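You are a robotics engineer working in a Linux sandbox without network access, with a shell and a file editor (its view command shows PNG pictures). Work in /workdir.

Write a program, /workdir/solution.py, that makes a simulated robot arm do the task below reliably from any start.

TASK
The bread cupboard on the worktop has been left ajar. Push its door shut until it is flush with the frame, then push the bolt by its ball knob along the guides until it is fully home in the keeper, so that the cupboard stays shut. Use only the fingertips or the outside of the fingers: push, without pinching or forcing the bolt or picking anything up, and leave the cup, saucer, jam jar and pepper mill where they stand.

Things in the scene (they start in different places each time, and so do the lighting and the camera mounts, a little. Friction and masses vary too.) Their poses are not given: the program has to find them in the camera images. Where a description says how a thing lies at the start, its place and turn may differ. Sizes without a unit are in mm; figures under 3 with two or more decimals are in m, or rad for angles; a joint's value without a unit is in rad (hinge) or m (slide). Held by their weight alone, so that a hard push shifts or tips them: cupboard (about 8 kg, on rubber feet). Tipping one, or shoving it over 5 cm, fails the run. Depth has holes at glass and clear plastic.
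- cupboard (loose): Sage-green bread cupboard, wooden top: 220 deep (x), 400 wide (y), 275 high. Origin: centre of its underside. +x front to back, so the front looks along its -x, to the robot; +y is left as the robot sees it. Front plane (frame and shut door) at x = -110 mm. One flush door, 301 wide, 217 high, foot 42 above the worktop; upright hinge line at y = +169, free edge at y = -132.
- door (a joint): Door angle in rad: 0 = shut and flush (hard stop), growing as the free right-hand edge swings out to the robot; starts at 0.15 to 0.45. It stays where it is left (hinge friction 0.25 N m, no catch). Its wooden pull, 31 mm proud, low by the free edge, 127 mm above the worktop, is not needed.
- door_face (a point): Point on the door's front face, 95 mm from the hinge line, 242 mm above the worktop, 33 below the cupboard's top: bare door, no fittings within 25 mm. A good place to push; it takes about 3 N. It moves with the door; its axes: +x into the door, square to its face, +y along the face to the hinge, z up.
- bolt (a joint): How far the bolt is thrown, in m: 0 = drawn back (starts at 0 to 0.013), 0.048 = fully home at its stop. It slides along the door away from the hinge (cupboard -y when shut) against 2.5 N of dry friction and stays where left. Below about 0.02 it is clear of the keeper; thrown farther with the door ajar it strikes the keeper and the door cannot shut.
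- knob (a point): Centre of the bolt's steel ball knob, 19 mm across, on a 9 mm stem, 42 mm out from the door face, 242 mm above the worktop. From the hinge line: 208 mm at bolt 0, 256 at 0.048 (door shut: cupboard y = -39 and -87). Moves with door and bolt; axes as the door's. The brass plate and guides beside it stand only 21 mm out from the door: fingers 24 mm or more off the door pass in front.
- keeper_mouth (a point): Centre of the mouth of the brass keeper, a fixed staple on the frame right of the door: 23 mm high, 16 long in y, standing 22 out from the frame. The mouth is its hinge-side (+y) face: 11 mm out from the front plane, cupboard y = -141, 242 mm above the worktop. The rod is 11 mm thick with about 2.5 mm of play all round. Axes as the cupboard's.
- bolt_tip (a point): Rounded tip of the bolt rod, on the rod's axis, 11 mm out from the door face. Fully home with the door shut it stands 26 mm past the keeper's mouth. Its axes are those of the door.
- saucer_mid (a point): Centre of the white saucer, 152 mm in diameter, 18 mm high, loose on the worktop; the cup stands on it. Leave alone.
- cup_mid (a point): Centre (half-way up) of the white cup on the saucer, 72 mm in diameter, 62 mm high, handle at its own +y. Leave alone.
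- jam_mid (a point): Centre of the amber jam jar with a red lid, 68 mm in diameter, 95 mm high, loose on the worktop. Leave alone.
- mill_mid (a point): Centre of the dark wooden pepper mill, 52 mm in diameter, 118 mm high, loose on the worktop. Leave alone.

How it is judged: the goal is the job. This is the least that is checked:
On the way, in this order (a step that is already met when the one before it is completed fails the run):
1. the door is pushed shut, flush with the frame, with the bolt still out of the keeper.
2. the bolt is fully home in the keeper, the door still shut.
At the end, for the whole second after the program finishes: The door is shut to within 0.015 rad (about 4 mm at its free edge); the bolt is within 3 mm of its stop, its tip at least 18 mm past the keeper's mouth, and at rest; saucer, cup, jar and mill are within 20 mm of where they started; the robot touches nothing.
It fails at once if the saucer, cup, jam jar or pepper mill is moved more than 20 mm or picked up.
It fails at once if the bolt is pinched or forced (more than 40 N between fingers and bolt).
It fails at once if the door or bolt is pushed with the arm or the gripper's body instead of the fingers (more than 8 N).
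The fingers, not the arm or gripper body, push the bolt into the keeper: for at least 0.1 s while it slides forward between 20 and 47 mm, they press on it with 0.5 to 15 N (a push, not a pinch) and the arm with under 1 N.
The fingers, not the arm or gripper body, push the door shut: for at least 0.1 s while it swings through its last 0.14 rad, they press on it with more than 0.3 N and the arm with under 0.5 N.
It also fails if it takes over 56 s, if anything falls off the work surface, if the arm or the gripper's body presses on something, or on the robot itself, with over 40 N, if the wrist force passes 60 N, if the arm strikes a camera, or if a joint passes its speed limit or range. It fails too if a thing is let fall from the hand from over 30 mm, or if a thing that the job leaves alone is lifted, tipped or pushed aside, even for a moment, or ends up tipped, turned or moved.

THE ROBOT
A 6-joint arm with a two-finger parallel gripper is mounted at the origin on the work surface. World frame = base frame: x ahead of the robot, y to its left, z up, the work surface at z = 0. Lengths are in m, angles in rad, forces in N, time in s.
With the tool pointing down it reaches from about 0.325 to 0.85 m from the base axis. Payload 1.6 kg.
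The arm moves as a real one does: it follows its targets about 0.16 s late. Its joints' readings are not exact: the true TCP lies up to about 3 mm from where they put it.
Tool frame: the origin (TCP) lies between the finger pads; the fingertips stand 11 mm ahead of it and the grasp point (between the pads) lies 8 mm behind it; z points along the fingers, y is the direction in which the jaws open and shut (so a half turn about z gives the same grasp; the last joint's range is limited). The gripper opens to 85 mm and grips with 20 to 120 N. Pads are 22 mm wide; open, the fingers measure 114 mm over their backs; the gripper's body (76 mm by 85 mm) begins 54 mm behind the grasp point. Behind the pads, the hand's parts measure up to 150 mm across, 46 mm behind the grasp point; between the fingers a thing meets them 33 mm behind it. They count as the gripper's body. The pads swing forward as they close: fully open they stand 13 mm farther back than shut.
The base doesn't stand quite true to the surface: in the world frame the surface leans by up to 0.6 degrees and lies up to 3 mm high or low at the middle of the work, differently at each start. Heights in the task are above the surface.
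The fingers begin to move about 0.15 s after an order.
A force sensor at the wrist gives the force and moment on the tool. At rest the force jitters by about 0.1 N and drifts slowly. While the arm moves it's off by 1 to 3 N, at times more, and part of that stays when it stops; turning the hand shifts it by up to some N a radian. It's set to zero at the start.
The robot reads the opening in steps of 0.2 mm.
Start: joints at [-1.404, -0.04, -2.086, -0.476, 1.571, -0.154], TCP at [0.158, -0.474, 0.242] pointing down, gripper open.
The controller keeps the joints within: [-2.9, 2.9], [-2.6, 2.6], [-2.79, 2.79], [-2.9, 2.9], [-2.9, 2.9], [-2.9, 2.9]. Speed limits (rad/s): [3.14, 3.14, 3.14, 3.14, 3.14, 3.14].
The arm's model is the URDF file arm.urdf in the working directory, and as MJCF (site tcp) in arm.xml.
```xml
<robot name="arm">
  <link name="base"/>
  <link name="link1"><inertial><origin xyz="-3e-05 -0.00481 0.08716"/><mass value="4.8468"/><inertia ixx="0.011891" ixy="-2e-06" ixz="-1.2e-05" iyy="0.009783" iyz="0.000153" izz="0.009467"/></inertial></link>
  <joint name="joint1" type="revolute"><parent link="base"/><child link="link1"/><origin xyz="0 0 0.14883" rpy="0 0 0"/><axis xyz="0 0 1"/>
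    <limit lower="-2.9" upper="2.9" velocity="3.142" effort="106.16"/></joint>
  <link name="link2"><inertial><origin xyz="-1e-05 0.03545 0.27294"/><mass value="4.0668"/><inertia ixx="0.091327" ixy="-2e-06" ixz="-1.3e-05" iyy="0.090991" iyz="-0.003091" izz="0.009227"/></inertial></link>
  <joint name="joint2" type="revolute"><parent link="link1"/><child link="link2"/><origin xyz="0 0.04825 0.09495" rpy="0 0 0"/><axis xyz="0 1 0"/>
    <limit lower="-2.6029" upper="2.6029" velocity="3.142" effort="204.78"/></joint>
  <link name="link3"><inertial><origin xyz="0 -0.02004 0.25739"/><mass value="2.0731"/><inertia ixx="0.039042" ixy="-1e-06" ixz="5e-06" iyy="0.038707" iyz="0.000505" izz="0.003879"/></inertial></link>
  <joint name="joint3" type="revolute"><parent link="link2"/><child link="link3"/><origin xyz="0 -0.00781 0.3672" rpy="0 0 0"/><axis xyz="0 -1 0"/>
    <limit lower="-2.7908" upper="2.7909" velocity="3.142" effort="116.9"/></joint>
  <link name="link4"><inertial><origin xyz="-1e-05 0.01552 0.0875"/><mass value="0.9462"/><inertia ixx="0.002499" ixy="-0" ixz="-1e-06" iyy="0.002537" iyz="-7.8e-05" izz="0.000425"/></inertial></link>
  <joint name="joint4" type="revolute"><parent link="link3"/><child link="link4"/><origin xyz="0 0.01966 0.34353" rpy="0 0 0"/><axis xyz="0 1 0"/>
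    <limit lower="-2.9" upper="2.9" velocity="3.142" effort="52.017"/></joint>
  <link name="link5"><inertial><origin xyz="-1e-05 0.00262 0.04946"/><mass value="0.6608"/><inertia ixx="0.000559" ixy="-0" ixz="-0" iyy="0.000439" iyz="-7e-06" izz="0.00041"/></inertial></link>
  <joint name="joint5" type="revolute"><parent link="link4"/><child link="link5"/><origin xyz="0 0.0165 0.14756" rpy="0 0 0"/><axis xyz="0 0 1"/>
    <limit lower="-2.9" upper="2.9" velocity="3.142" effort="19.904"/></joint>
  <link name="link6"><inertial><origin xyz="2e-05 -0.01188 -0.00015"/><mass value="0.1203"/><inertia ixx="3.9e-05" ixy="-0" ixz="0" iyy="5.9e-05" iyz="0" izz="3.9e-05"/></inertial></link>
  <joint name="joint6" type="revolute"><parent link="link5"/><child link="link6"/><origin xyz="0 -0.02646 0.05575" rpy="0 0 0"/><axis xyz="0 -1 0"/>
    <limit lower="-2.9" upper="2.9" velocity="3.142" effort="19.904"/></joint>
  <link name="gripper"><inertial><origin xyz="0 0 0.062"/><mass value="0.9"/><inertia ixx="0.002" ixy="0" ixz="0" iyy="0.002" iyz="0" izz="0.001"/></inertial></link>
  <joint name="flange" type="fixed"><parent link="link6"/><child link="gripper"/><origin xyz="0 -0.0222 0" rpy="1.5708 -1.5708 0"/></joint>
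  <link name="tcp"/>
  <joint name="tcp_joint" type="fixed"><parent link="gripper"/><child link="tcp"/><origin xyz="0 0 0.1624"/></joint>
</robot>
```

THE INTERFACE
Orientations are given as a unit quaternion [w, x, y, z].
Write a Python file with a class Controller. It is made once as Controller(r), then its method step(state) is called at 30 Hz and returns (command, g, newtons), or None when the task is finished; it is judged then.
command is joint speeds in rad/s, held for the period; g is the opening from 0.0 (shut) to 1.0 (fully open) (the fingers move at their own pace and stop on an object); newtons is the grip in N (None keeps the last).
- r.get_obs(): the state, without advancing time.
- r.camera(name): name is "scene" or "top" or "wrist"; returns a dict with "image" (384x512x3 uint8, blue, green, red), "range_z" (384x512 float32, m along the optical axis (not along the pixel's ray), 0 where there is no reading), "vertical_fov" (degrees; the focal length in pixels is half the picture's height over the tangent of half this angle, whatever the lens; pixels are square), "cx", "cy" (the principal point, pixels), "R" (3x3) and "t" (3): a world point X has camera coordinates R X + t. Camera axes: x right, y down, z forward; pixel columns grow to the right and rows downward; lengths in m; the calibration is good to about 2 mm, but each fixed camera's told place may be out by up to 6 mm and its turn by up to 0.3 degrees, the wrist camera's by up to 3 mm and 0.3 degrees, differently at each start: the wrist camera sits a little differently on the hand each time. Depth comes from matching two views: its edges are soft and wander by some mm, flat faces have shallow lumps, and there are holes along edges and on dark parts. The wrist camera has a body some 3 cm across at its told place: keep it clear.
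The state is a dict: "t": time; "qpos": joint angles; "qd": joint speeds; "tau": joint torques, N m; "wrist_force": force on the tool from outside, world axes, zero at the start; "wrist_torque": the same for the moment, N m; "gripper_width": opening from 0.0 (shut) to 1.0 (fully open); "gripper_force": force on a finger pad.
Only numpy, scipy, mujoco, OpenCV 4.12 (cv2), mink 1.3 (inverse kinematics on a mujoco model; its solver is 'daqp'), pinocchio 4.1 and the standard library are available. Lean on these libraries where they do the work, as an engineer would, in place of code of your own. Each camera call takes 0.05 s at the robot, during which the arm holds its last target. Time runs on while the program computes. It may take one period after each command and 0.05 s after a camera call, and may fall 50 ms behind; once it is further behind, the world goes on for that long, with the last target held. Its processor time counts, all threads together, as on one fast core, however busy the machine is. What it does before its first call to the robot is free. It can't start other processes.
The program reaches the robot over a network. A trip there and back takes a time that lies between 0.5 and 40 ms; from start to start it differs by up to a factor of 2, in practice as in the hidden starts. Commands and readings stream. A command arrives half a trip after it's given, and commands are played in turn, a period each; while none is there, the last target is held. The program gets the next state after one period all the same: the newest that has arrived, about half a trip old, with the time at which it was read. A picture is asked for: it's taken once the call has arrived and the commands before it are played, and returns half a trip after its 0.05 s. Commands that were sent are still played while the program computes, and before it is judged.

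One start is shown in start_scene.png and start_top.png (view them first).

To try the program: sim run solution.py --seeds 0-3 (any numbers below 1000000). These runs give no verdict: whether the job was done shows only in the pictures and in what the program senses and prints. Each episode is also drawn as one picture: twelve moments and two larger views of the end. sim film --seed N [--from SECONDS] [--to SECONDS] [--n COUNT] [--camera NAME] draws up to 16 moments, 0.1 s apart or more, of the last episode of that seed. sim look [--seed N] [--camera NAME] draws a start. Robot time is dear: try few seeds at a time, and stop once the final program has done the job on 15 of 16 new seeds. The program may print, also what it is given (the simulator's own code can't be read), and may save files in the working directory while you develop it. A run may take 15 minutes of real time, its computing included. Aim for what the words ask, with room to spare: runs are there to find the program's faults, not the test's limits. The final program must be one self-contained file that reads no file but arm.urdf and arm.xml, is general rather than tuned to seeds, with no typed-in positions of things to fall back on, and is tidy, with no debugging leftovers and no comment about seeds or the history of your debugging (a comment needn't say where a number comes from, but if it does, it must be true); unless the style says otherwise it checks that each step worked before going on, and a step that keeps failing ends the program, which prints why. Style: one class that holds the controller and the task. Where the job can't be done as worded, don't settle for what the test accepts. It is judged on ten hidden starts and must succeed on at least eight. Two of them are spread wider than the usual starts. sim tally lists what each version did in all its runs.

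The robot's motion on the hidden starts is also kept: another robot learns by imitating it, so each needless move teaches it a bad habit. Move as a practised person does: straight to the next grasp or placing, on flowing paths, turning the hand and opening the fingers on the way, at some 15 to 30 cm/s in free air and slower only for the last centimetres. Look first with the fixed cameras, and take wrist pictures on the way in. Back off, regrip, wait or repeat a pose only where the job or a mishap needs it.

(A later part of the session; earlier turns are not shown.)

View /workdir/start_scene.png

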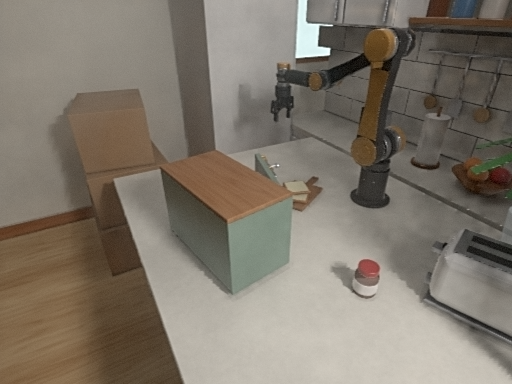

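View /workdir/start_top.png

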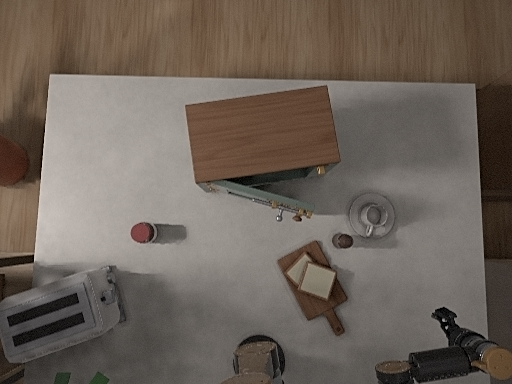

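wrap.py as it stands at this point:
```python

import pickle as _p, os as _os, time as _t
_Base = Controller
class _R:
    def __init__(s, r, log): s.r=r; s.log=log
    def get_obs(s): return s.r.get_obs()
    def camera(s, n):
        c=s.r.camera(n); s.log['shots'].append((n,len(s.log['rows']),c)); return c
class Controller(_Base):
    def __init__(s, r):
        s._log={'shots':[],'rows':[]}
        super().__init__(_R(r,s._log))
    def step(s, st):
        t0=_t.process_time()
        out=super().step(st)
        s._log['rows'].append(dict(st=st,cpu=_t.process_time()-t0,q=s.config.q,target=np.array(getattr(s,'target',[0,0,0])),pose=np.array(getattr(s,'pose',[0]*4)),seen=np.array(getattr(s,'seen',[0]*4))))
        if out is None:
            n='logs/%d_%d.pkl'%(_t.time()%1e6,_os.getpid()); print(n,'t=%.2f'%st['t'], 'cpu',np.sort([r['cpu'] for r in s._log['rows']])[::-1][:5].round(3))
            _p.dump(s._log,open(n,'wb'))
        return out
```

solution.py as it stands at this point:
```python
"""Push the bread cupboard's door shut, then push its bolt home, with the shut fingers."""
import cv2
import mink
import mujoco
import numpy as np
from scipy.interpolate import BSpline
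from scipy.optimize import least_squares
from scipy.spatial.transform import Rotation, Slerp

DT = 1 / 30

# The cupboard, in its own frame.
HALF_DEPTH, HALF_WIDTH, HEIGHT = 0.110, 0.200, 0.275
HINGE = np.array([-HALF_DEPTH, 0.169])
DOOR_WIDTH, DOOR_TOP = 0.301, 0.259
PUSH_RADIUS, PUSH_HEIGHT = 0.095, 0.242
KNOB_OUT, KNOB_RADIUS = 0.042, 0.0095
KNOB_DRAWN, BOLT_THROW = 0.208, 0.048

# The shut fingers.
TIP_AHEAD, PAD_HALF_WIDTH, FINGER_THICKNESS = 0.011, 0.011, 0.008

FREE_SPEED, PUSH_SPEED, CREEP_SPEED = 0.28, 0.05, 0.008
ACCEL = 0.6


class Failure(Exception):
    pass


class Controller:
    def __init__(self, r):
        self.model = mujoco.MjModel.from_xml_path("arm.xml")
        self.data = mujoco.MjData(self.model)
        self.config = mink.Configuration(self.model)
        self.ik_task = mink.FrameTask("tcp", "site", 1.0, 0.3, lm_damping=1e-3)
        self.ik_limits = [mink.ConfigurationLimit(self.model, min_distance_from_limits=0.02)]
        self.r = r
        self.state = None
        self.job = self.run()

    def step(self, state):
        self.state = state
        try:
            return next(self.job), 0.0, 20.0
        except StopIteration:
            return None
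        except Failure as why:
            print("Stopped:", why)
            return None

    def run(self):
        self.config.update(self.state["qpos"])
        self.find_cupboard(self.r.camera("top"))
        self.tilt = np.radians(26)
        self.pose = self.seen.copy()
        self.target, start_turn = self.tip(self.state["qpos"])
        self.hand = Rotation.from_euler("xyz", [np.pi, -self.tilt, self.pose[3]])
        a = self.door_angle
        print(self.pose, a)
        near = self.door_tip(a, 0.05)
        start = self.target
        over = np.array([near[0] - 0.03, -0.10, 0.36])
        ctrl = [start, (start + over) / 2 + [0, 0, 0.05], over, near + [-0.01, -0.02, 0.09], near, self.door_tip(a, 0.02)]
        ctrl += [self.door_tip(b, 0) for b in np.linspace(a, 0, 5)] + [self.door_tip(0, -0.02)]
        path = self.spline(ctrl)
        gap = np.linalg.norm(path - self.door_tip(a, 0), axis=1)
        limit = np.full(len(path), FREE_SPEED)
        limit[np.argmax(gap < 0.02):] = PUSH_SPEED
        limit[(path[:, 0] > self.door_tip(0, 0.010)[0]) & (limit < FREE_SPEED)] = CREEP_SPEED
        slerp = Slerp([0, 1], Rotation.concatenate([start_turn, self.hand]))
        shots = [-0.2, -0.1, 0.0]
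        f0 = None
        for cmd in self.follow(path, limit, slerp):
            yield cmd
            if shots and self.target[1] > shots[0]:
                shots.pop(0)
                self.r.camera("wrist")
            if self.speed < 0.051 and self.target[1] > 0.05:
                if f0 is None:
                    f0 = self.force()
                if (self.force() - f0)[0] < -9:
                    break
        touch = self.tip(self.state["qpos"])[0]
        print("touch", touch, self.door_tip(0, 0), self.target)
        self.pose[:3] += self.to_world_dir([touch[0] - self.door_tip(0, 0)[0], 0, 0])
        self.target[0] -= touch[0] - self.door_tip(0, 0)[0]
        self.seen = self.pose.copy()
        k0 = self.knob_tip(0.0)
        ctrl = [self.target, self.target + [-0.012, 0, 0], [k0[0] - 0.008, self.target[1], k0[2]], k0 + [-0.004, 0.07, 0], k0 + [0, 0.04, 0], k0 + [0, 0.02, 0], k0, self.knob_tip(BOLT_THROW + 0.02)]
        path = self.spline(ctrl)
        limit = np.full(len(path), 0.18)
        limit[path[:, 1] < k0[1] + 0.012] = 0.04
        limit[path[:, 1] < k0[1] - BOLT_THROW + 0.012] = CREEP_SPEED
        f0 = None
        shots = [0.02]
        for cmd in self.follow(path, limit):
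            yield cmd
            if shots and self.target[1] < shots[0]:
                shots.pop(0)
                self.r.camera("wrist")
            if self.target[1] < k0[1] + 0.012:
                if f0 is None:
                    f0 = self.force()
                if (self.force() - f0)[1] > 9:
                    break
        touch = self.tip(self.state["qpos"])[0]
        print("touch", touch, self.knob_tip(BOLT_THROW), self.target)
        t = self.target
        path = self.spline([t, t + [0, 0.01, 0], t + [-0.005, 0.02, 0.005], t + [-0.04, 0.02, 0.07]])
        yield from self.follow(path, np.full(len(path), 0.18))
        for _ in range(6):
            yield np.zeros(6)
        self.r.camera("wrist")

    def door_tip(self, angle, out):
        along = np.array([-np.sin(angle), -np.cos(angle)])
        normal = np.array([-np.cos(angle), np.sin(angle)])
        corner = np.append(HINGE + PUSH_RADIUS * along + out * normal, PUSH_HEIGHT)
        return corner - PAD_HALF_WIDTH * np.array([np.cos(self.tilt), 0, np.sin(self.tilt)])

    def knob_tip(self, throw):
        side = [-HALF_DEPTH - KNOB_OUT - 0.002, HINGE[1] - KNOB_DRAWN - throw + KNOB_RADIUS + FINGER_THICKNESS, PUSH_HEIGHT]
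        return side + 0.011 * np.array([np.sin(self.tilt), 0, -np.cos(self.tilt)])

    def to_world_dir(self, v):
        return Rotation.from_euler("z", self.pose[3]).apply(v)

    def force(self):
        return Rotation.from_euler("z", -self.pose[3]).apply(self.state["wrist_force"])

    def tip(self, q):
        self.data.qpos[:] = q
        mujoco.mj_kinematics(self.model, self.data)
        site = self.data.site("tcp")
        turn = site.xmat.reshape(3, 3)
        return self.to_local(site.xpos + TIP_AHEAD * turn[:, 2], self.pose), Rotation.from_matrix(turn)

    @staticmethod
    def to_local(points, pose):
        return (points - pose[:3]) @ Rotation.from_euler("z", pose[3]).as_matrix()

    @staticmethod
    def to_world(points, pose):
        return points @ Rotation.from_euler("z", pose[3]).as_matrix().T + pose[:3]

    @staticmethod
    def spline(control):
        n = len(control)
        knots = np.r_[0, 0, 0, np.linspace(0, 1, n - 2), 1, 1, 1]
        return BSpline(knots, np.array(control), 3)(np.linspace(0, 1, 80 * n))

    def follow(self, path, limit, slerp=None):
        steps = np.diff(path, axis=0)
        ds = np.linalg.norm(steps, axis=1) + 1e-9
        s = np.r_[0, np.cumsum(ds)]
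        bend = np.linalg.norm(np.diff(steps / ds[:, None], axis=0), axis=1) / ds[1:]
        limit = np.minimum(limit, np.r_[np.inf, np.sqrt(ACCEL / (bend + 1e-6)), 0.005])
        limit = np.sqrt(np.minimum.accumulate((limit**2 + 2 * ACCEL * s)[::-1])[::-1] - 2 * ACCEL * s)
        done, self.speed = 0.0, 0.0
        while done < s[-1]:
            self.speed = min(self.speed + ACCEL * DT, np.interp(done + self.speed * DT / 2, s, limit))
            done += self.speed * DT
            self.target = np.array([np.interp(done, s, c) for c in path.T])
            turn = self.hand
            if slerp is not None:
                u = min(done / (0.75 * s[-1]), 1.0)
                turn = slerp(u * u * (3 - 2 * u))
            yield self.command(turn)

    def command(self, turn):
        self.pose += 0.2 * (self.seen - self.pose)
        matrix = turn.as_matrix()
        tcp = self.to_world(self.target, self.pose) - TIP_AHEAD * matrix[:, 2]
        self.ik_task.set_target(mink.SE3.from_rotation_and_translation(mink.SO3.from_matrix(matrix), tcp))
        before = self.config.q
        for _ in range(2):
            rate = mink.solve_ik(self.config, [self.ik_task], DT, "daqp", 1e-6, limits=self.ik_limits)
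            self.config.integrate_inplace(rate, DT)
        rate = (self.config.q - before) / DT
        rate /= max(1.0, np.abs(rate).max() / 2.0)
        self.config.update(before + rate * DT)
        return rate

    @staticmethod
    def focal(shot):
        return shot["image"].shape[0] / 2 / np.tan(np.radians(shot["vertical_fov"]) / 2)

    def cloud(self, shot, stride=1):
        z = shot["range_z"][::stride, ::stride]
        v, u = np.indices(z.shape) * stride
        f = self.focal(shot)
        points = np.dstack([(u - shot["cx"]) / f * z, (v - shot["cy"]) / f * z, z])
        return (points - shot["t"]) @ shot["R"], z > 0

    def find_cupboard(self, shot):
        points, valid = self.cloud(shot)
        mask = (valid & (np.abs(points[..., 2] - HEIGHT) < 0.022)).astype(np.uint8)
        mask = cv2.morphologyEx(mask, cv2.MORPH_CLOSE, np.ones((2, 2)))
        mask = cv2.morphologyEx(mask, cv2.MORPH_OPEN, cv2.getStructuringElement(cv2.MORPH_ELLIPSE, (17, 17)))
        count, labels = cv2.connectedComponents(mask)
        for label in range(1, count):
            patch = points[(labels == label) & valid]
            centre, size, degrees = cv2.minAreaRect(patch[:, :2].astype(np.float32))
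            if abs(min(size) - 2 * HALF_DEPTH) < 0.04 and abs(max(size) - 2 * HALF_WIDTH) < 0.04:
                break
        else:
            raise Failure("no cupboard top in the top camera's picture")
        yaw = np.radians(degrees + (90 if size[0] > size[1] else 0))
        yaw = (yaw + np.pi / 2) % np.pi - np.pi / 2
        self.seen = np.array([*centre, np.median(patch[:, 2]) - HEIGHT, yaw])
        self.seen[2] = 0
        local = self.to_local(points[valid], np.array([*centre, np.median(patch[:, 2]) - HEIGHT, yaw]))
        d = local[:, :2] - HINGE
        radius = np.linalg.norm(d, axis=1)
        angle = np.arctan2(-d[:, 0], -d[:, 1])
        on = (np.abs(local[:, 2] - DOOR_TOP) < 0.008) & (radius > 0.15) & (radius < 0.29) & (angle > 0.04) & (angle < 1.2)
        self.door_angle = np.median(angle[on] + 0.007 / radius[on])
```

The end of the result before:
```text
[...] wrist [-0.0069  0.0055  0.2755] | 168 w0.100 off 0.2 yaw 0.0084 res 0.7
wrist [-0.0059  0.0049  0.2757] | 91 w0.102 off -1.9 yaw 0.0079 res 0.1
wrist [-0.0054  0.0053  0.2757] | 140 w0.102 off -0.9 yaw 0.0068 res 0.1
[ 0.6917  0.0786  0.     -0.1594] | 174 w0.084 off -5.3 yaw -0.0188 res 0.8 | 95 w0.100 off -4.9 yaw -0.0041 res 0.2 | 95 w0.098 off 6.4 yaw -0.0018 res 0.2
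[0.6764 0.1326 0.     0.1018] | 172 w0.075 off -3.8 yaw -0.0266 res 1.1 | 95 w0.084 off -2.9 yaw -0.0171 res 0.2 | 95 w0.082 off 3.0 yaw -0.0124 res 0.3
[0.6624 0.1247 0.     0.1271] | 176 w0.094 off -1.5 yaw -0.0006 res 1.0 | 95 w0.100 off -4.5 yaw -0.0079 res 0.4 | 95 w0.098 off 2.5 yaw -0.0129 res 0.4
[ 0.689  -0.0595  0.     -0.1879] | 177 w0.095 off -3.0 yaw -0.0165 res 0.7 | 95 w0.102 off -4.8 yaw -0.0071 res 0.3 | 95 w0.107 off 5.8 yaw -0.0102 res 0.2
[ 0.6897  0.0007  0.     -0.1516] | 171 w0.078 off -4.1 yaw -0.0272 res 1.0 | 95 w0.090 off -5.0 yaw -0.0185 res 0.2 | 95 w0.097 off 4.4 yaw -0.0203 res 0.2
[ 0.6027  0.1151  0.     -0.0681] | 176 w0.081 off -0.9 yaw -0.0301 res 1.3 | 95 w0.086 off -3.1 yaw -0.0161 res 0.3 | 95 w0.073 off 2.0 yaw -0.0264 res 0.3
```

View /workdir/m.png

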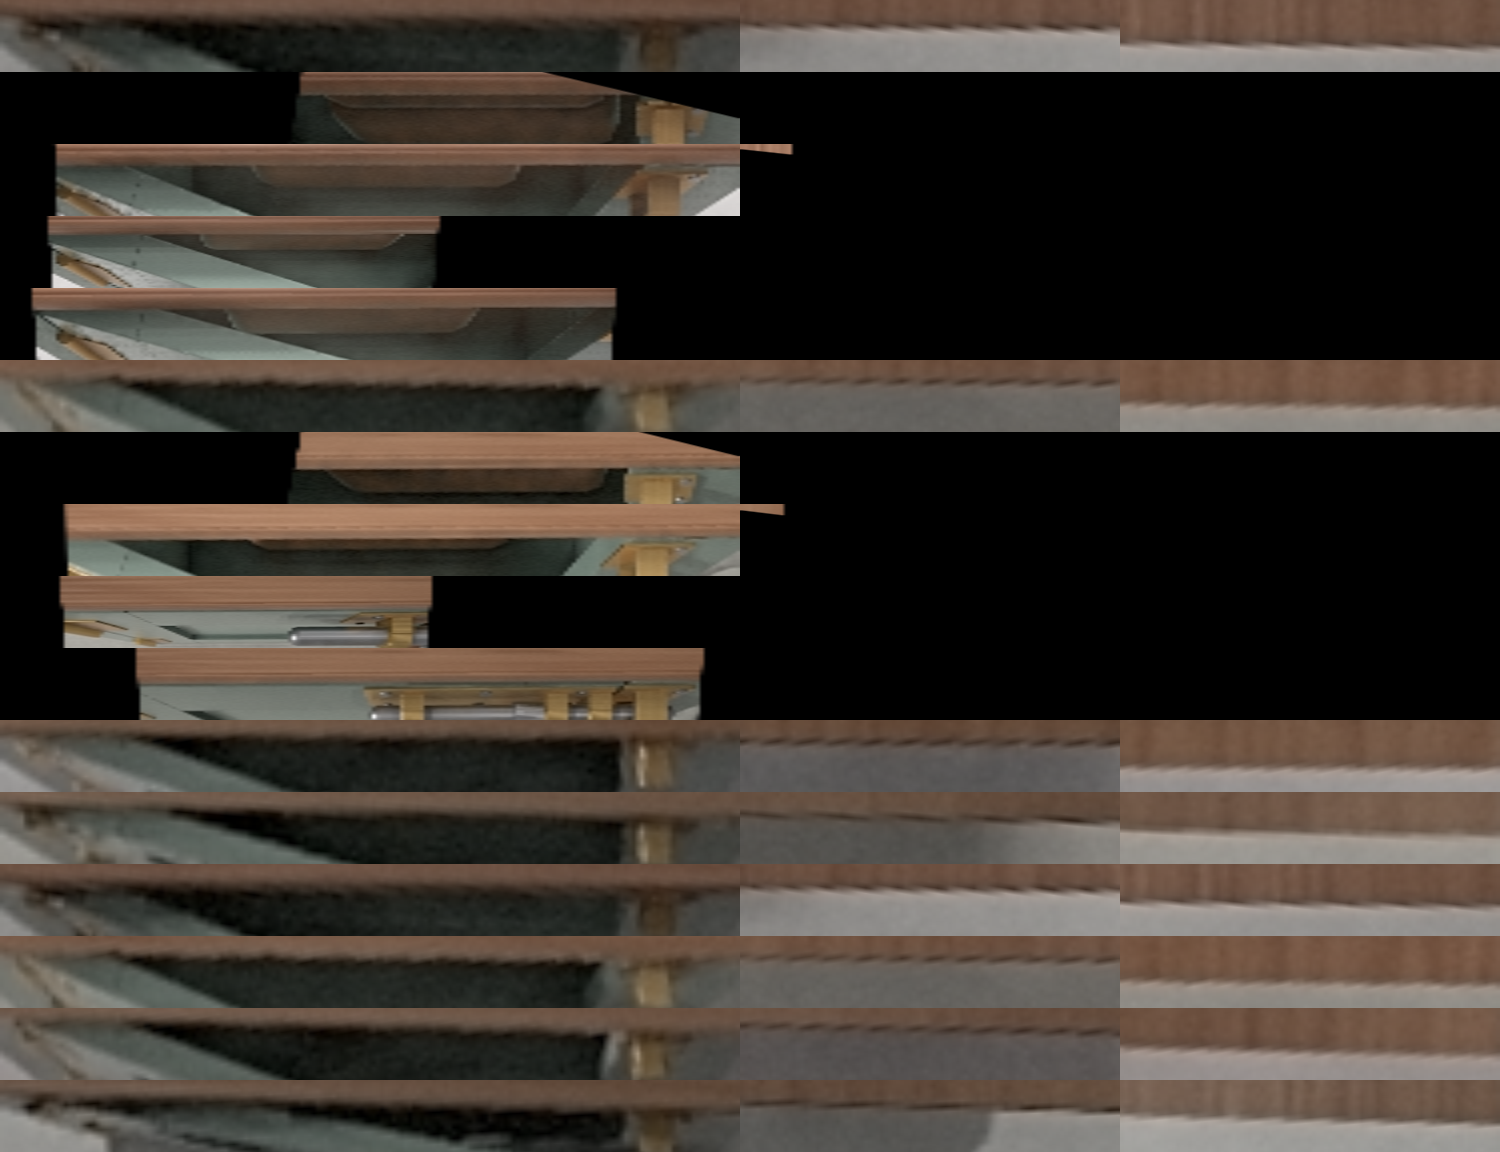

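```bash
cd /workdir; cat > solution.py <<'E'
"""Push the bread cupboard's door shut, then push its bolt home, with the shut fingers.

The top camera finds the cupboard, a wrist picture on the way in refines its pose,
each push ends where the wrist force shows the hard stop, and a last wrist picture
checks the result. Paths are those of the fingertips' centre in the cupboard's frame;
a cupboard pose is (x, y, z, yaw) in the world.
"""
import cv2
import mink
import mujoco
import numpy as np
from scipy.interpolate import BSpline
from scipy.ndimage import gaussian_filter1d
from scipy.optimize import least_squares
from scipy.spatial.transform import Rotation, Slerp

DT = 1 / 30
ATTEMPTS = 3

# The cupboard, in its own frame (m).
HALF_DEPTH, HALF_WIDTH, HEIGHT, TOP_THICKNESS = 0.110, 0.200, 0.275, 0.015
HINGE = np.array([-HALF_DEPTH, 0.169])
DOOR_TOP = 0.259
PUSH_RADIUS, PUSH_HEIGHT = 0.095, 0.242
KNOB_OUT, KNOB_RADIUS, KNOB_DRAWN, BOLT_THROW = 0.042, 0.0095, 0.208, 0.048

# The shut fingers (m).
TIP_AHEAD, PAD_HALF_WIDTH, FINGER_THICKNESS = 0.011, 0.011, 0.0145
KNOB_BEHIND_TIP = 0.013

# Motion (m/s, m/s^2, rad/s, m).
FREE_SPEED, NEAR_SPEED, PUSH_SPEED, LEAVE_SPEED = 0.28, 0.18, 0.04, 0.03
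DOOR_CREEP, BOLT_CREEP = 0.007, 0.010
ACCEL, JOINT_SPEED = 0.6, 2.0
SLOW_GAP, CREEP_GAP, OVERTRAVEL = 0.012, 0.005, 0.015

# Forces over the reading in free air (N).
STOP_FORCE, STOP_RISE, JAM_FORCE = 7.0, 3.5, 12.0


class Mishap(Exception):
    """A step did not work; the message says why."""


class Controller:
    def __init__(self, r):
        self.r = r
        self.model = mujoco.MjModel.from_xml_path("arm.xml")
        self.data = mujoco.MjData(self.model)
        self.config = mink.Configuration(self.model)  # the joint targets sent so far
        self.ik_task = mink.FrameTask("tcp", "site", 1.0, 0.3, lm_damping=1e-3)
        self.ik_limits = [mink.ConfigurationLimit(self.model, min_distance_from_limits=0.02)]
        self.state = None
        self.seen = None  # cupboard pose as last seen
        self.pose = None  # cupboard pose steered by, which eases towards the one seen
        self.door_angle = None
        self.tilt = None  # lean of the fingers towards the door, from straight down
        self.target = None  # commanded place of the fingertips
        self.turn = None  # commanded orientation of the hand
        self.job = self.run()

    def step(self, state):
        self.state = state
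        rates = next(self.job, None)
        return None if rates is None else (rates, 0.0, 20.0)

    # ---------------------------------------------------------------- the task

    def run(self):
        """The whole job, as a generator of joint speeds."""
        try:
            self.find_cupboard()
        except Mishap as why:
            print(f"Stopped: {why}")
            return
        self.pose = self.seen.copy()
        self.config.update(self.state["qpos"])
        self.target, self.turn = self.fingertips()
        # Near the base the hand leans less, so that the elbow need not fold to its limit.
        reach = np.hypot(*self.to_world(self.door_point(self.door_angle), self.pose)[:2])
        self.tilt = np.interp(reach, [0.40, 0.46], np.radians([20, 26]))

        for attempt in range(ATTEMPTS):
            problem = None
            try:
                door_offset = yield from self.shut_door(from_afar=attempt == 0)
                yield from self.throw_bolt(door_offset)
            except Mishap as why:
                problem = why
            yield from self.withdraw()
            try:
                self.inspect()
            except Mishap as why:
                problem = problem or why
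            if problem is None:
                print("Done: the door is shut and the bolt is home.")
                return
            print(f"Attempt {attempt + 1} failed: {problem}")
        print(f"Stopped after {ATTEMPTS} attempts: {problem}")

    def shut_door(self, from_afar):
        """Swing in over the door and push it to its stop. Returns how much deeper
        than seen the fingers found the shut door."""
        angle = self.door_angle
        before = self.door_point(angle, out=0.045)
        control = [self.target]
        if from_afar:
            lookout = np.array([min(before[0], -0.19), -0.13, 0.36])
            control += [self.round_base(self.target, lookout), lookout]
        control += [before + [0, -0.02, 0.09], before, self.door_point(angle, out=0.02)]
        control += [self.door_point(a) for a in np.linspace(angle, 0, 5)]
        control += [self.door_point(0, out=-OVERTRAVEL)]
        path = self.spline(control)

        shut = self.door_point(0)
        slow = np.argmax(np.linalg.norm(path - self.door_point(angle), axis=1) < SLOW_GAP)
        speeds = self.push_speeds(path, slow, shut, 0, FREE_SPEED, DOOR_CREEP)
        look_at = np.argmax(path[:, 1] > -0.11) if from_afar else None
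        moves = self.follow(path, speeds, turned_by=look_at or slow, look_at=look_at)
        short = yield from self.push(moves, slow, shut, np.array([1.0, 0, 0]), "door")
        return -short

    def throw_bolt(self, door_offset):
        """Step off the door, pass in front of the guides and push the knob to its stop."""
        shift = np.array([door_offset, 0, 0])
        drawn, home = self.knob_point(0) + shift, self.knob_point(BOLT_THROW) + shift
        clear = np.array([drawn[0] - 0.004, self.target[1], drawn[2]])
        path = self.spline([self.target, self.target - [0.012, 0, 0], clear, drawn + [-0.002, 0.05, 0],
                            drawn + [0, 0.02, 0], drawn, home - [0, OVERTRAVEL, 0]])
        slow = np.argmax(path[:, 1] < drawn[1] + SLOW_GAP / 2)
        speeds = self.push_speeds(path, slow, home, 1, NEAR_SPEED, BOLT_CREEP)
        moves = self.follow(path, speeds, speed=LEAVE_SPEED)
        yield from self.push(moves, slow, home, np.array([0, -1.0, 0]), "bolt")

    def withdraw(self):
        """Come off the knob before rising, so as not to drag the door open."""
        offsets = [[0, 0, 0], [-0.001, 0.008, 0], [-0.012, 0.016, 0.008], [-0.035, 0.016, 0.07]]
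        path = self.spline(self.target + np.array(offsets))
        for _, rates in self.follow(path, np.full(len(path), NEAR_SPEED), speed=LEAVE_SPEED):
            yield rates
        for _ in range(4):  # the arm runs behind its targets
            yield np.zeros(6)

    def inspect(self):
        """Check from the knob's place in a wrist picture that the door is shut and bolted."""
        shot = self.r.camera("wrist")
        if not self.fit_top(shot):
            raise Mishap("the cupboard's top is not in the wrist picture")
        points = self.local_cloud(shot, 2)
        self.door_angle = self.find_door(points) or 0.0
        home = np.array([-HALF_DEPTH - KNOB_OUT, HINGE[1] - KNOB_DRAWN - BOLT_THROW, PUSH_HEIGHT])
        ball = points[(np.abs(points - home + [0.004, 0, 0]) < [0.014, 0.025, 0.018]).all(axis=1)]
        if len(ball) < 30:
            raise Mishap("the knob is not where it stands with the bolt home")
        eye = self.to_local(-shot["t"] @ shot["R"], self.seen)
        ray = ball.mean(axis=0) - eye
        error = eye + ray * (PUSH_HEIGHT - eye[2]) / ray[2] - home
        print(f"Knob seen {-1000 * error[0]:+.1f} mm proud and {1000 * error[1]:+.1f} mm short of home.")
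        if -error[0] > 0.004:
            raise Mishap("the door is not flush")
        if error[1] > 0.005:
            raise Mishap("the bolt is not home")

    def door_point(self, angle, out=0.0):
        """Fingertip place with the tips' leading edge `out` in front of the door's push point."""
        along = np.array([-np.sin(angle), -np.cos(angle)])
        normal = np.array([-np.cos(angle), np.sin(angle)])
        edge = np.append(HINGE + PUSH_RADIUS * along + out * normal, PUSH_HEIGHT)
        tilt = self.tilt or 0.0
        return edge - PAD_HALF_WIDTH * np.array([np.cos(tilt), 0, np.sin(tilt)])

    def knob_point(self, throw):
        """Fingertip place with the back of a finger on the knob, 2 mm wide of it to clear the guides."""
        beside = [-HALF_DEPTH - KNOB_OUT - 0.002,
                  HINGE[1] - KNOB_DRAWN - throw + KNOB_RADIUS + FINGER_THICKNESS, PUSH_HEIGHT]
        return beside + KNOB_BEHIND_TIP * np.array([np.sin(self.tilt), 0, -np.cos(self.tilt)])

    # ------------------------------------------------------------------ motion

    def push(self, moves, slow, stop, direction, name):
        """Play `moves` until the force along `direction` shows a hard stop, and check that it
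        lies at `stop`. The hand is in free air up to path index `slow`. Returns how far short it lay."""
        forces, loads, rest = [], [], None
        for index, rates in moves:
            yield rates
            forces.append(self.state["wrist_force"] @ self.yaw_matrix(self.pose))
            if rest is None:
                if index >= slow:
                    rest = np.median(forces[-8:], axis=0)
                elif np.linalg.norm(forces[-3:] - np.median(forces[-15:], axis=0), axis=1).min() > JAM_FORCE:
                    raise Mishap(f"the hand met something on its way to the {name}")
                continue
            loads.append((rest - forces[-1]) @ direction)
            short = (stop - self.fingertips()[0]) @ direction
            # First contact gives a brief spike, so far from the stop only a lasting load counts.
            jammed = min(loads[-3:]) > JAM_FORCE
            arrived = short < 0.008 and loads[-1] > max(STOP_FORCE, np.median(loads[-15:]) + STOP_RISE)
            if arrived or jammed:
                if short > 0.008:
                    raise Mishap(f"the {name} stuck {1000 * short:.0f} mm before its stop")
                print(f"The {name} met its stop {-1000 * short:+.1f} mm past the place seen.")
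                return short
        raise Mishap(f"the fingers did not feel the {name} reach its stop")

    @staticmethod
    def push_speeds(path, slow, stop, axis, travel, creep):
        """Speed limits along a path: travel, push from index `slow` on, creep into the stop."""
        speeds = np.full(len(path), travel)
        speeds[slow:] = PUSH_SPEED
        speeds[slow + np.argmax(np.abs(path[slow:, axis] - stop[axis]) < CREEP_GAP):] = creep
        return speeds

    def follow(self, path, speeds, speed=0.0, turned_by=None, look_at=None):
        """Yield (path index, joint speeds) along a path, within its speed limits and ACCEL.
        The hand turns square to the cupboard by index `turned_by`; at index `look_at` a wrist
        picture refines the cupboard's pose."""
        steps = np.diff(path, axis=0)
        lengths = np.linalg.norm(steps, axis=1) + 1e-9
        distance = np.r_[0, np.cumsum(lengths)]
        bend = np.linalg.norm(np.diff(steps / lengths[:, None], axis=0), axis=1) / lengths[1:]
        speeds = np.minimum(speeds, np.r_[np.inf, np.sqrt(ACCEL / (bend + 1e-6)), 0.005])
        braking = 2 * ACCEL * distance
        speeds = np.sqrt(np.minimum.accumulate((speeds**2 + braking)[::-1])[::-1] - braking)
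        square = Rotation.from_euler("xy", [np.pi, -self.tilt])
        turning = Slerp([0, 1], Rotation.concatenate([self.turn, square]))

        done = 0.0
        while done < distance[-1]:
            speed = min(speed + ACCEL * DT, np.interp(done + speed * DT / 2, distance, speeds))
            done += speed * DT
            index = np.searchsorted(distance, done)
            self.target = np.array([np.interp(done, distance, axis) for axis in path.T])
            if turned_by is not None:
                share = min(done / distance[turned_by], 1.0)
                self.turn = turning(share * (1 + share * (1 - share)))
            yield index, self.joint_speeds()
            if look_at is not None and index >= look_at:
                look_at = None
                if not self.fit_top(self.r.camera("wrist")):
                    raise Mishap("the wrist camera did not find the cupboard on the way in")

    def joint_speeds(self):
        """Joint speeds that take the joint targets to the commanded hand pose in one period."""
        self.pose += 0.2 * (self.seen - self.pose)
        turn = self.yaw_matrix(self.pose) @ self.turn.as_matrix()
        tcp = self.to_world(self.target, self.pose) - TIP_AHEAD * turn[:, 2]
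        self.ik_task.set_target(mink.SE3.from_rotation_and_translation(mink.SO3.from_matrix(turn), tcp))
        before = self.config.q
        for _ in range(2):
            rates = mink.solve_ik(self.config, [self.ik_task], DT, "daqp", 1e-6, limits=self.ik_limits)
            self.config.integrate_inplace(rates, DT)
        rates = (self.config.q - before) / DT
        rates /= max(1.0, np.abs(rates).max() / JOINT_SPEED)
        self.config.update(before + rates * DT)
        return rates

    def fingertips(self):
        """Measured place and orientation of the fingertips, in the cupboard's frame."""
        self.data.qpos[:] = self.state["qpos"]
        mujoco.mj_kinematics(self.model, self.data)
        site = self.data.site("tcp")
        turn = site.xmat.reshape(3, 3)
        place = self.to_local(site.xpos + TIP_AHEAD * turn[:, 2], self.pose)
        return place, Rotation.from_matrix(self.yaw_matrix(self.pose).T @ turn)

    def round_base(self, start, end):
        """Control point that bows the way between two places round the robot's base."""
        ends = self.to_world(np.array([start, end]), self.pose)
        middle = ends.mean(axis=0)
        middle[:2] *= (np.linalg.norm(ends[:, :2], axis=1).mean() / np.linalg.norm(middle[:2])) ** 1.5
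        return self.to_local(middle + [0, 0, 0.04], self.pose)

    @staticmethod
    def spline(control):
        """Dense samples of a smooth curve from the first control point to the last."""
        count = len(control)
        knots = np.r_[0, 0, 0, np.linspace(0, 1, count - 2), 1, 1, 1]
        return BSpline(knots, np.array(control), 3)(np.linspace(0, 1, 80 * count))

    # -------------------------------------------------------------- perception

    def find_cupboard(self):
        """Find the cupboard's pose and the door's angle with the top camera."""
        for _ in range(ATTEMPTS):
            shot = self.r.camera("top")
            self.seen = self.find_top(shot)
            if self.seen is not None and self.fit_top(shot):
                self.door_angle = self.find_door(self.local_cloud(shot, 1))
                if self.door_angle is not None:
                    return
        raise Mishap("the top camera shows no cupboard with its door ajar")

    def find_top(self, shot):
        """Rough cupboard pose from the patch that has its top's height and size, or None."""
        points, valid = self.cloud(shot, 1)
        mask = (valid & (np.abs(points[..., 2] - HEIGHT) < 0.025)).astype(np.uint8)
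        mask = cv2.morphologyEx(mask, cv2.MORPH_CLOSE, np.ones((3, 3)))
        mask = cv2.morphologyEx(mask, cv2.MORPH_OPEN, cv2.getStructuringElement(cv2.MORPH_ELLIPSE, (21, 21)))
        count, labels = cv2.connectedComponents(mask)
        for label in range(1, count):
            patch = points[(labels == label) & valid]
            patch = patch[np.abs(patch[:, 2] - np.median(patch[:, 2])) < 0.008]
            centre, size, degrees = cv2.minAreaRect(patch[:, :2].astype(np.float32))
            if abs(min(size) - 2 * HALF_DEPTH) < 0.04 and abs(max(size) - 2 * HALF_WIDTH) < 0.04:
                yaw = np.radians(degrees + (90 if size[0] > size[1] else 0))
                return np.array([*centre, 0.0, (yaw + np.pi / 2) % np.pi - np.pi / 2])
        return None

    def fit_top(self, shot):
        """Refine the cupboard's pose from the height and the edges of its wooden top.
        What the picture does not show stays as it was. Returns whether it worked."""
        points = self.local_cloud(shot, 4)
        on_top = (np.abs(points - [0, 0, HEIGHT]) < [HALF_DEPTH, HALF_WIDTH, 0.025]).all(axis=1)
        if on_top.sum() < 100:
            return False
        pose = self.seen + [0, 0, np.median(points[on_top, 2]) - HEIGHT, 0]

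        sides = [([-1.0, 0, 0], HALF_DEPTH, HALF_WIDTH),
                 ([0, -1.0, 0], HALF_WIDTH, HALF_DEPTH), ([0, 1.0, 0], HALF_WIDTH, HALF_DEPTH)]
        edges = [self.find_edge(shot, pose, np.array(normal), out, half) for normal, out, half in sides]
        if len(edges[0]) < 20:
            return False

        def moved(change):
            return pose + [change[0], change[1], 0, change[2]]

        def misfit(change):
            gaps = [self.to_local(edge, moved(change)) @ normal - out
                    for edge, (normal, out, _) in zip(edges, sides)]
            return np.concatenate(gaps + [0.05 * change])

        self.seen = moved(least_squares(misfit, np.zeros(3), loss="soft_l1", f_scale=0.0005, max_nfev=20).x)
        return True

    def find_edge(self, shot, pose, normal, out, half_length):
        """World points where the wood ends, along the top's side that lies `out` along `normal`."""
        eye = self.to_local(-shot["t"] @ shot["R"], pose)
        height = HEIGHT - (TOP_THICKNESS if eye @ normal > out else 0)  # the side's own face may show
        along = np.arange(0.008 - half_length, half_length - 0.008, 0.003)
        offsets = np.arange(-0.022, 0.022, 0.0005)
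        line = out * normal + np.outer(along, np.cross([0, 0, 1], normal)) + [0, 0, height]
        grid = self.to_world(line[:, None] + np.outer(offsets, normal), pose)
        in_camera = grid @ shot["R"].T + shot["t"]
        pixels = in_camera[..., :2] / in_camera[..., 2:] * self.focal(shot) + [shot["cx"], shot["cy"]]
        pixels = pixels.astype(np.float32)
        in_view = ((pixels > 1) & (pixels < np.array(shot["image"].shape[1::-1]) - 2)).all(axis=(1, 2))
        if not in_view.any():
            return np.empty((0, 3))
        grid, in_camera, pixels = grid[in_view], in_camera[in_view], pixels[in_view]

        colour = cv2.remap(shot["image"], pixels, None, cv2.INTER_LINEAR).astype(float)
        depth = cv2.remap(shot["range_z"], pixels, None, cv2.INTER_NEAREST)
        redness = colour[..., 2] - colour[..., 1]
        wood = np.clip(redness / max(np.median(redness[:, :8]), 5.0), 0.2, 0.7)
        wood[depth > in_camera[..., 2] + 0.04] = 0.2  # bread and other brown things further down
        drop = -gaussian_filter1d(wood, 2, axis=1, order=1)
        found = drop.max(axis=1) > 0.025
        return grid[found, drop[found].argmax(axis=1)]

    @staticmethod
    def find_door(points):
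        """The door's angle from the points on its upper edge, or None if that does not show."""
        from_hinge = points[np.abs(points[:, 2] - DOOR_TOP) < 0.008, :2] - HINGE
        radius = np.linalg.norm(from_hinge, axis=1)
        angle = np.arctan2(-from_hinge[:, 0], -from_hinge[:, 1])
        on_door = (radius > 0.15) & (radius < 0.29) & (angle > 0.03) & (angle < 1.2)
        if on_door.sum() < 15:
            return None
        return np.median(angle[on_door] + 0.007 / radius[on_door])  # the face lies ahead of the edge's middle

    def cloud(self, shot, stride):
        """World point of every `stride`-th pixel, and which of them have a reading."""
        depth = shot["range_z"][::stride, ::stride]
        rows, columns = np.indices(depth.shape) * stride
        scale = depth / self.focal(shot)
        points = np.dstack([(columns - shot["cx"]) * scale, (rows - shot["cy"]) * scale, depth])
        return (points - shot["t"]) @ shot["R"], depth > 0

    def local_cloud(self, shot, stride):
        points, valid = self.cloud(shot, stride)
        return self.to_local(points[valid], self.seen)

    @staticmethod
    def focal(shot):
        return shot["image"].shape[0] / 2 / np.tan(np.radians(shot["vertical_fov"]) / 2)

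    # ------------------------------------------------------------------ frames

    @staticmethod
    def yaw_matrix(pose):
        return Rotation.from_euler("z", pose[3]).as_matrix()

    @classmethod
    def to_local(cls, points, pose):
        return (points - pose[:3]) @ cls.yaw_matrix(pose)

    @classmethod
    def to_world(cls, points, pose):
        return points @ cls.yaw_matrix(pose).T + pose[:3]
E
sed -i "s/np.array(getattr(s,'target',\[0,0,0\]))/np.array(s.target)/" wrap.py
cat > t.py <<'E'
import pickle,glob,time,numpy as np
from solution import *
np.set_printoptions(precision=4,suppress=True,linewidth=170)
class R:
    def camera(s,n): return s.c
r=R()
for f in sorted(glob.glob('data/g*')):
    C=Controller(r);r.c=pickle.load(open(f,'rb'))['top'];t=time.time();C.find_cupboard();print(C.find_top(r.c),C.seen,round(C.door_angle,3),round(time.time()-t,3))
for f in sorted(glob.glob('logs/*'))[:2]:
    L=pickle.load(open(f,'rb'));C=Controller(r);r.c=L['shots'][0][2];C.find_cupboard();p=C.seen.copy();print(f,p,C.door_angle)
    for n,i,c in L['shots'][1:]:
        C.seen=p.copy();t=time.time();ok=C.fit_top(c);print(ok,C.to_local(C.to_world(np.array([-.11,0,0]),C.seen),p)+[.11,0,0],C.seen[3]-p[3],time.time()-t,C.find_door(C.local_cloud(c,2)))
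    r.c=c
    try:C.inspect()
    except Mishap as e:print(e)
# kinematic dry run over a wide spread
rng=np.random.default_rng(0);q0=np.array([-1.404,-0.04,-2.086,-0.476,1.571,-0.154])
for x,y,yaw,a in [(.66,.05,0,.3),(.6,.1,0,.45),(.6,-.06,.2,.45),(.57,-.1,.3,.55),(.57,0,-.3,.55),(.57,-.1,0,.55),(.56,.18,.3,.55),(.75,.18,-.3,.1),(.75,-.15,.3,.1),(.75,-.15,-.3,.5),(.6,.18,-.3,.5)]:
    C=Controller(r);C.seen=np.array([x,y,0,yaw]);C.door_angle=a;C.find_cupboard=lambda:None;C.inspect=lambda:None
    lk=[]
    def ft(s): lk.append(np.array(P[-5]));return True
    C.fit_top=ft
    q=q0.copy();Q=[q.copy()];P=[];V=[];F=np.zeros(3)
    import io,contextlib
    with contextlib.redirect_stdout(io.StringIO()) as o:
      while 1:
        out=C.step(dict(qpos=q.copy(),wrist_force=F))
        if out is None:break
        q+=out[0]*DT;Q.append(q.copy());V.append(out[0]);p=C.fingertips()[0];P.append(p)
        F=np.zeros(3)
        if p[2]<.25 and p[0]>C.door_point(0)[0]:F=np.array([-10,0,0.])
        if p[2]<.25 and p[0]>-.16 and -.1<p[1]<C.knob_point(.048)[1]:F=np.array([0,10,0.])
        F=C.yaw_matrix(C.pose)@F
    Q=np.array(Q);P=np.array(P);V=np.array(V);k=np.argmax(P[:,1]>0)
    print((x,y,yaw,a),'tilt %.0f T %.1f q2min %.2f q3min %.2f vmax %.2f amax %.1f'%(np.degrees(C.tilt),len(Q)*DT,Q[:,1].min(),Q[:,2].min(),abs(V).max(),abs(np.diff(V,axis=0)).max()/DT),'look',lk[0],'y0',P[k],'Done' in o.getvalue())
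E
python3 t.py
```

```text
[ 0.6955  0.0833  0.     -0.1659] [ 0.7016  0.0834  0.0052 -0.1655] 0.344 0.054
[0.6794 0.1352 0.     0.0833] [0.6839 0.1371 0.0007 0.0809] 0.274 0.042
[0.6652 0.1279 0.     0.1161] [ 0.6698  0.1299 -0.0095  0.117 ] 0.4 0.037
[ 0.6928 -0.0536  0.     -0.1915] [ 0.6971 -0.0552  0.0029 -0.2001] 0.404 0.039
[ 0.6938  0.0061  0.     -0.1599] [ 0.6999  0.0057 -0.0026 -0.1759] 0.341 0.041
[ 0.6051  0.1184  0.     -0.0954] [ 0.6095  0.1183 -0.004  -0.0933] 0.17 0.046
logs/219515_2166.pkl [ 0.6698  0.1299 -0.0095  0.117 ] 0.3996301999614021
False [-0.  0.  0.] 0.0 0.001255035400390625 0.4386202616660173
True [-0.0008  0.0003  0.0078] -0.002942992430375796 0.0069217681884765625 0.3800001029342321
True [ 0.0002 -0.001   0.0077] 0.009359448639486359 0.006127834320068359 0.38713806823783675
True [ 0.001  -0.0005  0.0077] 0.004794521646814223 0.006232738494873047 0.3200051857355366
True [ 0.0004 -0.0013  0.0077] 0.011951723167706582 0.005597352981567383 0.28008802361403257
Knob seen +8.3 mm proud and +0.0 mm short of home.
the door is not flush
logs/219518_2168.pkl [ 0.6971 -0.0552  0.0029 -0.2001] 0.4035371919149687
False [0. 0. 0.] 0.0 0.0010559558868408203 0.42129786996970797
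True [-0.0077 -0.0011 -0.0017] 0.006415783159661209 0.007333278656005859 0.3977531211361373
True [-0.006  -0.0023 -0.0019] 0.01833445056848279 0.008251428604125977 0.4077364007450842
True [-0.0048 -0.0024 -0.0014] 0.019830047233529463 0.007729768753051758 0.10020837910403277
True [-0.0056 -0.0022 -0.0019] 0.01832667295016807 0.007403373718261719 0.0895527978408818
Knob seen +0.8 mm proud and +0.3 mm short of home.
(0.66, 0.05, 0, 0.3) tilt 26 T 8.8 q2min -0.42 q3min -2.46 vmax 0.89 amax 4.8 look [-0.2083 -0.1566  0.3485] y0 [-0.1912  0.0089  0.3309] True
(0.6, 0.1, 0, 0.45) tilt 26 T 9.2 q2min -0.70 q3min -2.60 vmax 0.98 amax 4.9 look [-0.2091 -0.1558  0.3485] y0 [-0.202   0.0017  0.3347] True
(0.6, -0.06, 0.2, 0.45) tilt 22 T 8.6 q2min -0.66 q3min -2.66 vmax 0.98 amax 5.8 look [-0.2458 -0.1511  0.348 ] y0 [-0.2029  0.0085  0.3337] True
(0.57, -0.1, 0.3, 0.55) tilt 20 T 8.7 q2min -0.80 q3min -2.64 vmax 1.39 amax 6.1 look [-0.2609 -0.1424  0.3471] y0 [-0.2099  0.0041  0.3365] True
(0.57, 0, -0.3, 0.55) tilt 25 T 9.2 q2min -0.89 q3min -2.69 vmax 1.13 amax 5.8 look [-0.1954 -0.1564  0.3485] y0 [-0.2073  0.001   0.3361] True
(0.57, -0.1, 0, 0.55) tilt 20 T 8.8 q2min -0.77 q3min -2.67 vmax 0.93 amax 6.2 look [-0.2324 -0.1482  0.3483] y0 [-0.2091  0.0074  0.3356] True
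(0.56, 0.18, 0.3, 0.55) tilt 23 T 9.5 q2min -0.75 q3min -2.64 vmax 1.02 amax 5.3 look [-0.2339 -0.1547  0.3486] y0 [-0.2095  0.0011  0.3363] True
(0.75, 0.18, -0.3, 0.1) tilt 26 T 9.1 q2min -0.19 q3min -2.15 vmax 0.62 amax 4.3 look [-0.1648 -0.1559  0.3483] y0 [-0.1787  0.0004  0.3307] True
(0.75, -0.15, 0.3, 0.1) tilt 26 T 8.0 q2min -0.05 q3min -2.18 vmax 0.88 amax 4.8 look [-0.2706 -0.1338  0.3469] y0 [-0.1791  0.0069  0.3288] True
(0.75, -0.15, -0.3, 0.5) tilt 26 T 9.1 q2min -0.17 q3min -2.18 vmax 0.65 amax 5.4 look [-0.2232 -0.1536  0.3484] y0 [-0.2056  0.003   0.3352] True
(0.6, 0.18, -0.3, 0.5) tilt 26 T 9.9 q2min -0.65 q3min -2.49 vmax 0.92 amax 4.2 look [-0.1698 -0.1555  0.3484] y0 [-0.2036  0.0077  0.3338] True
```

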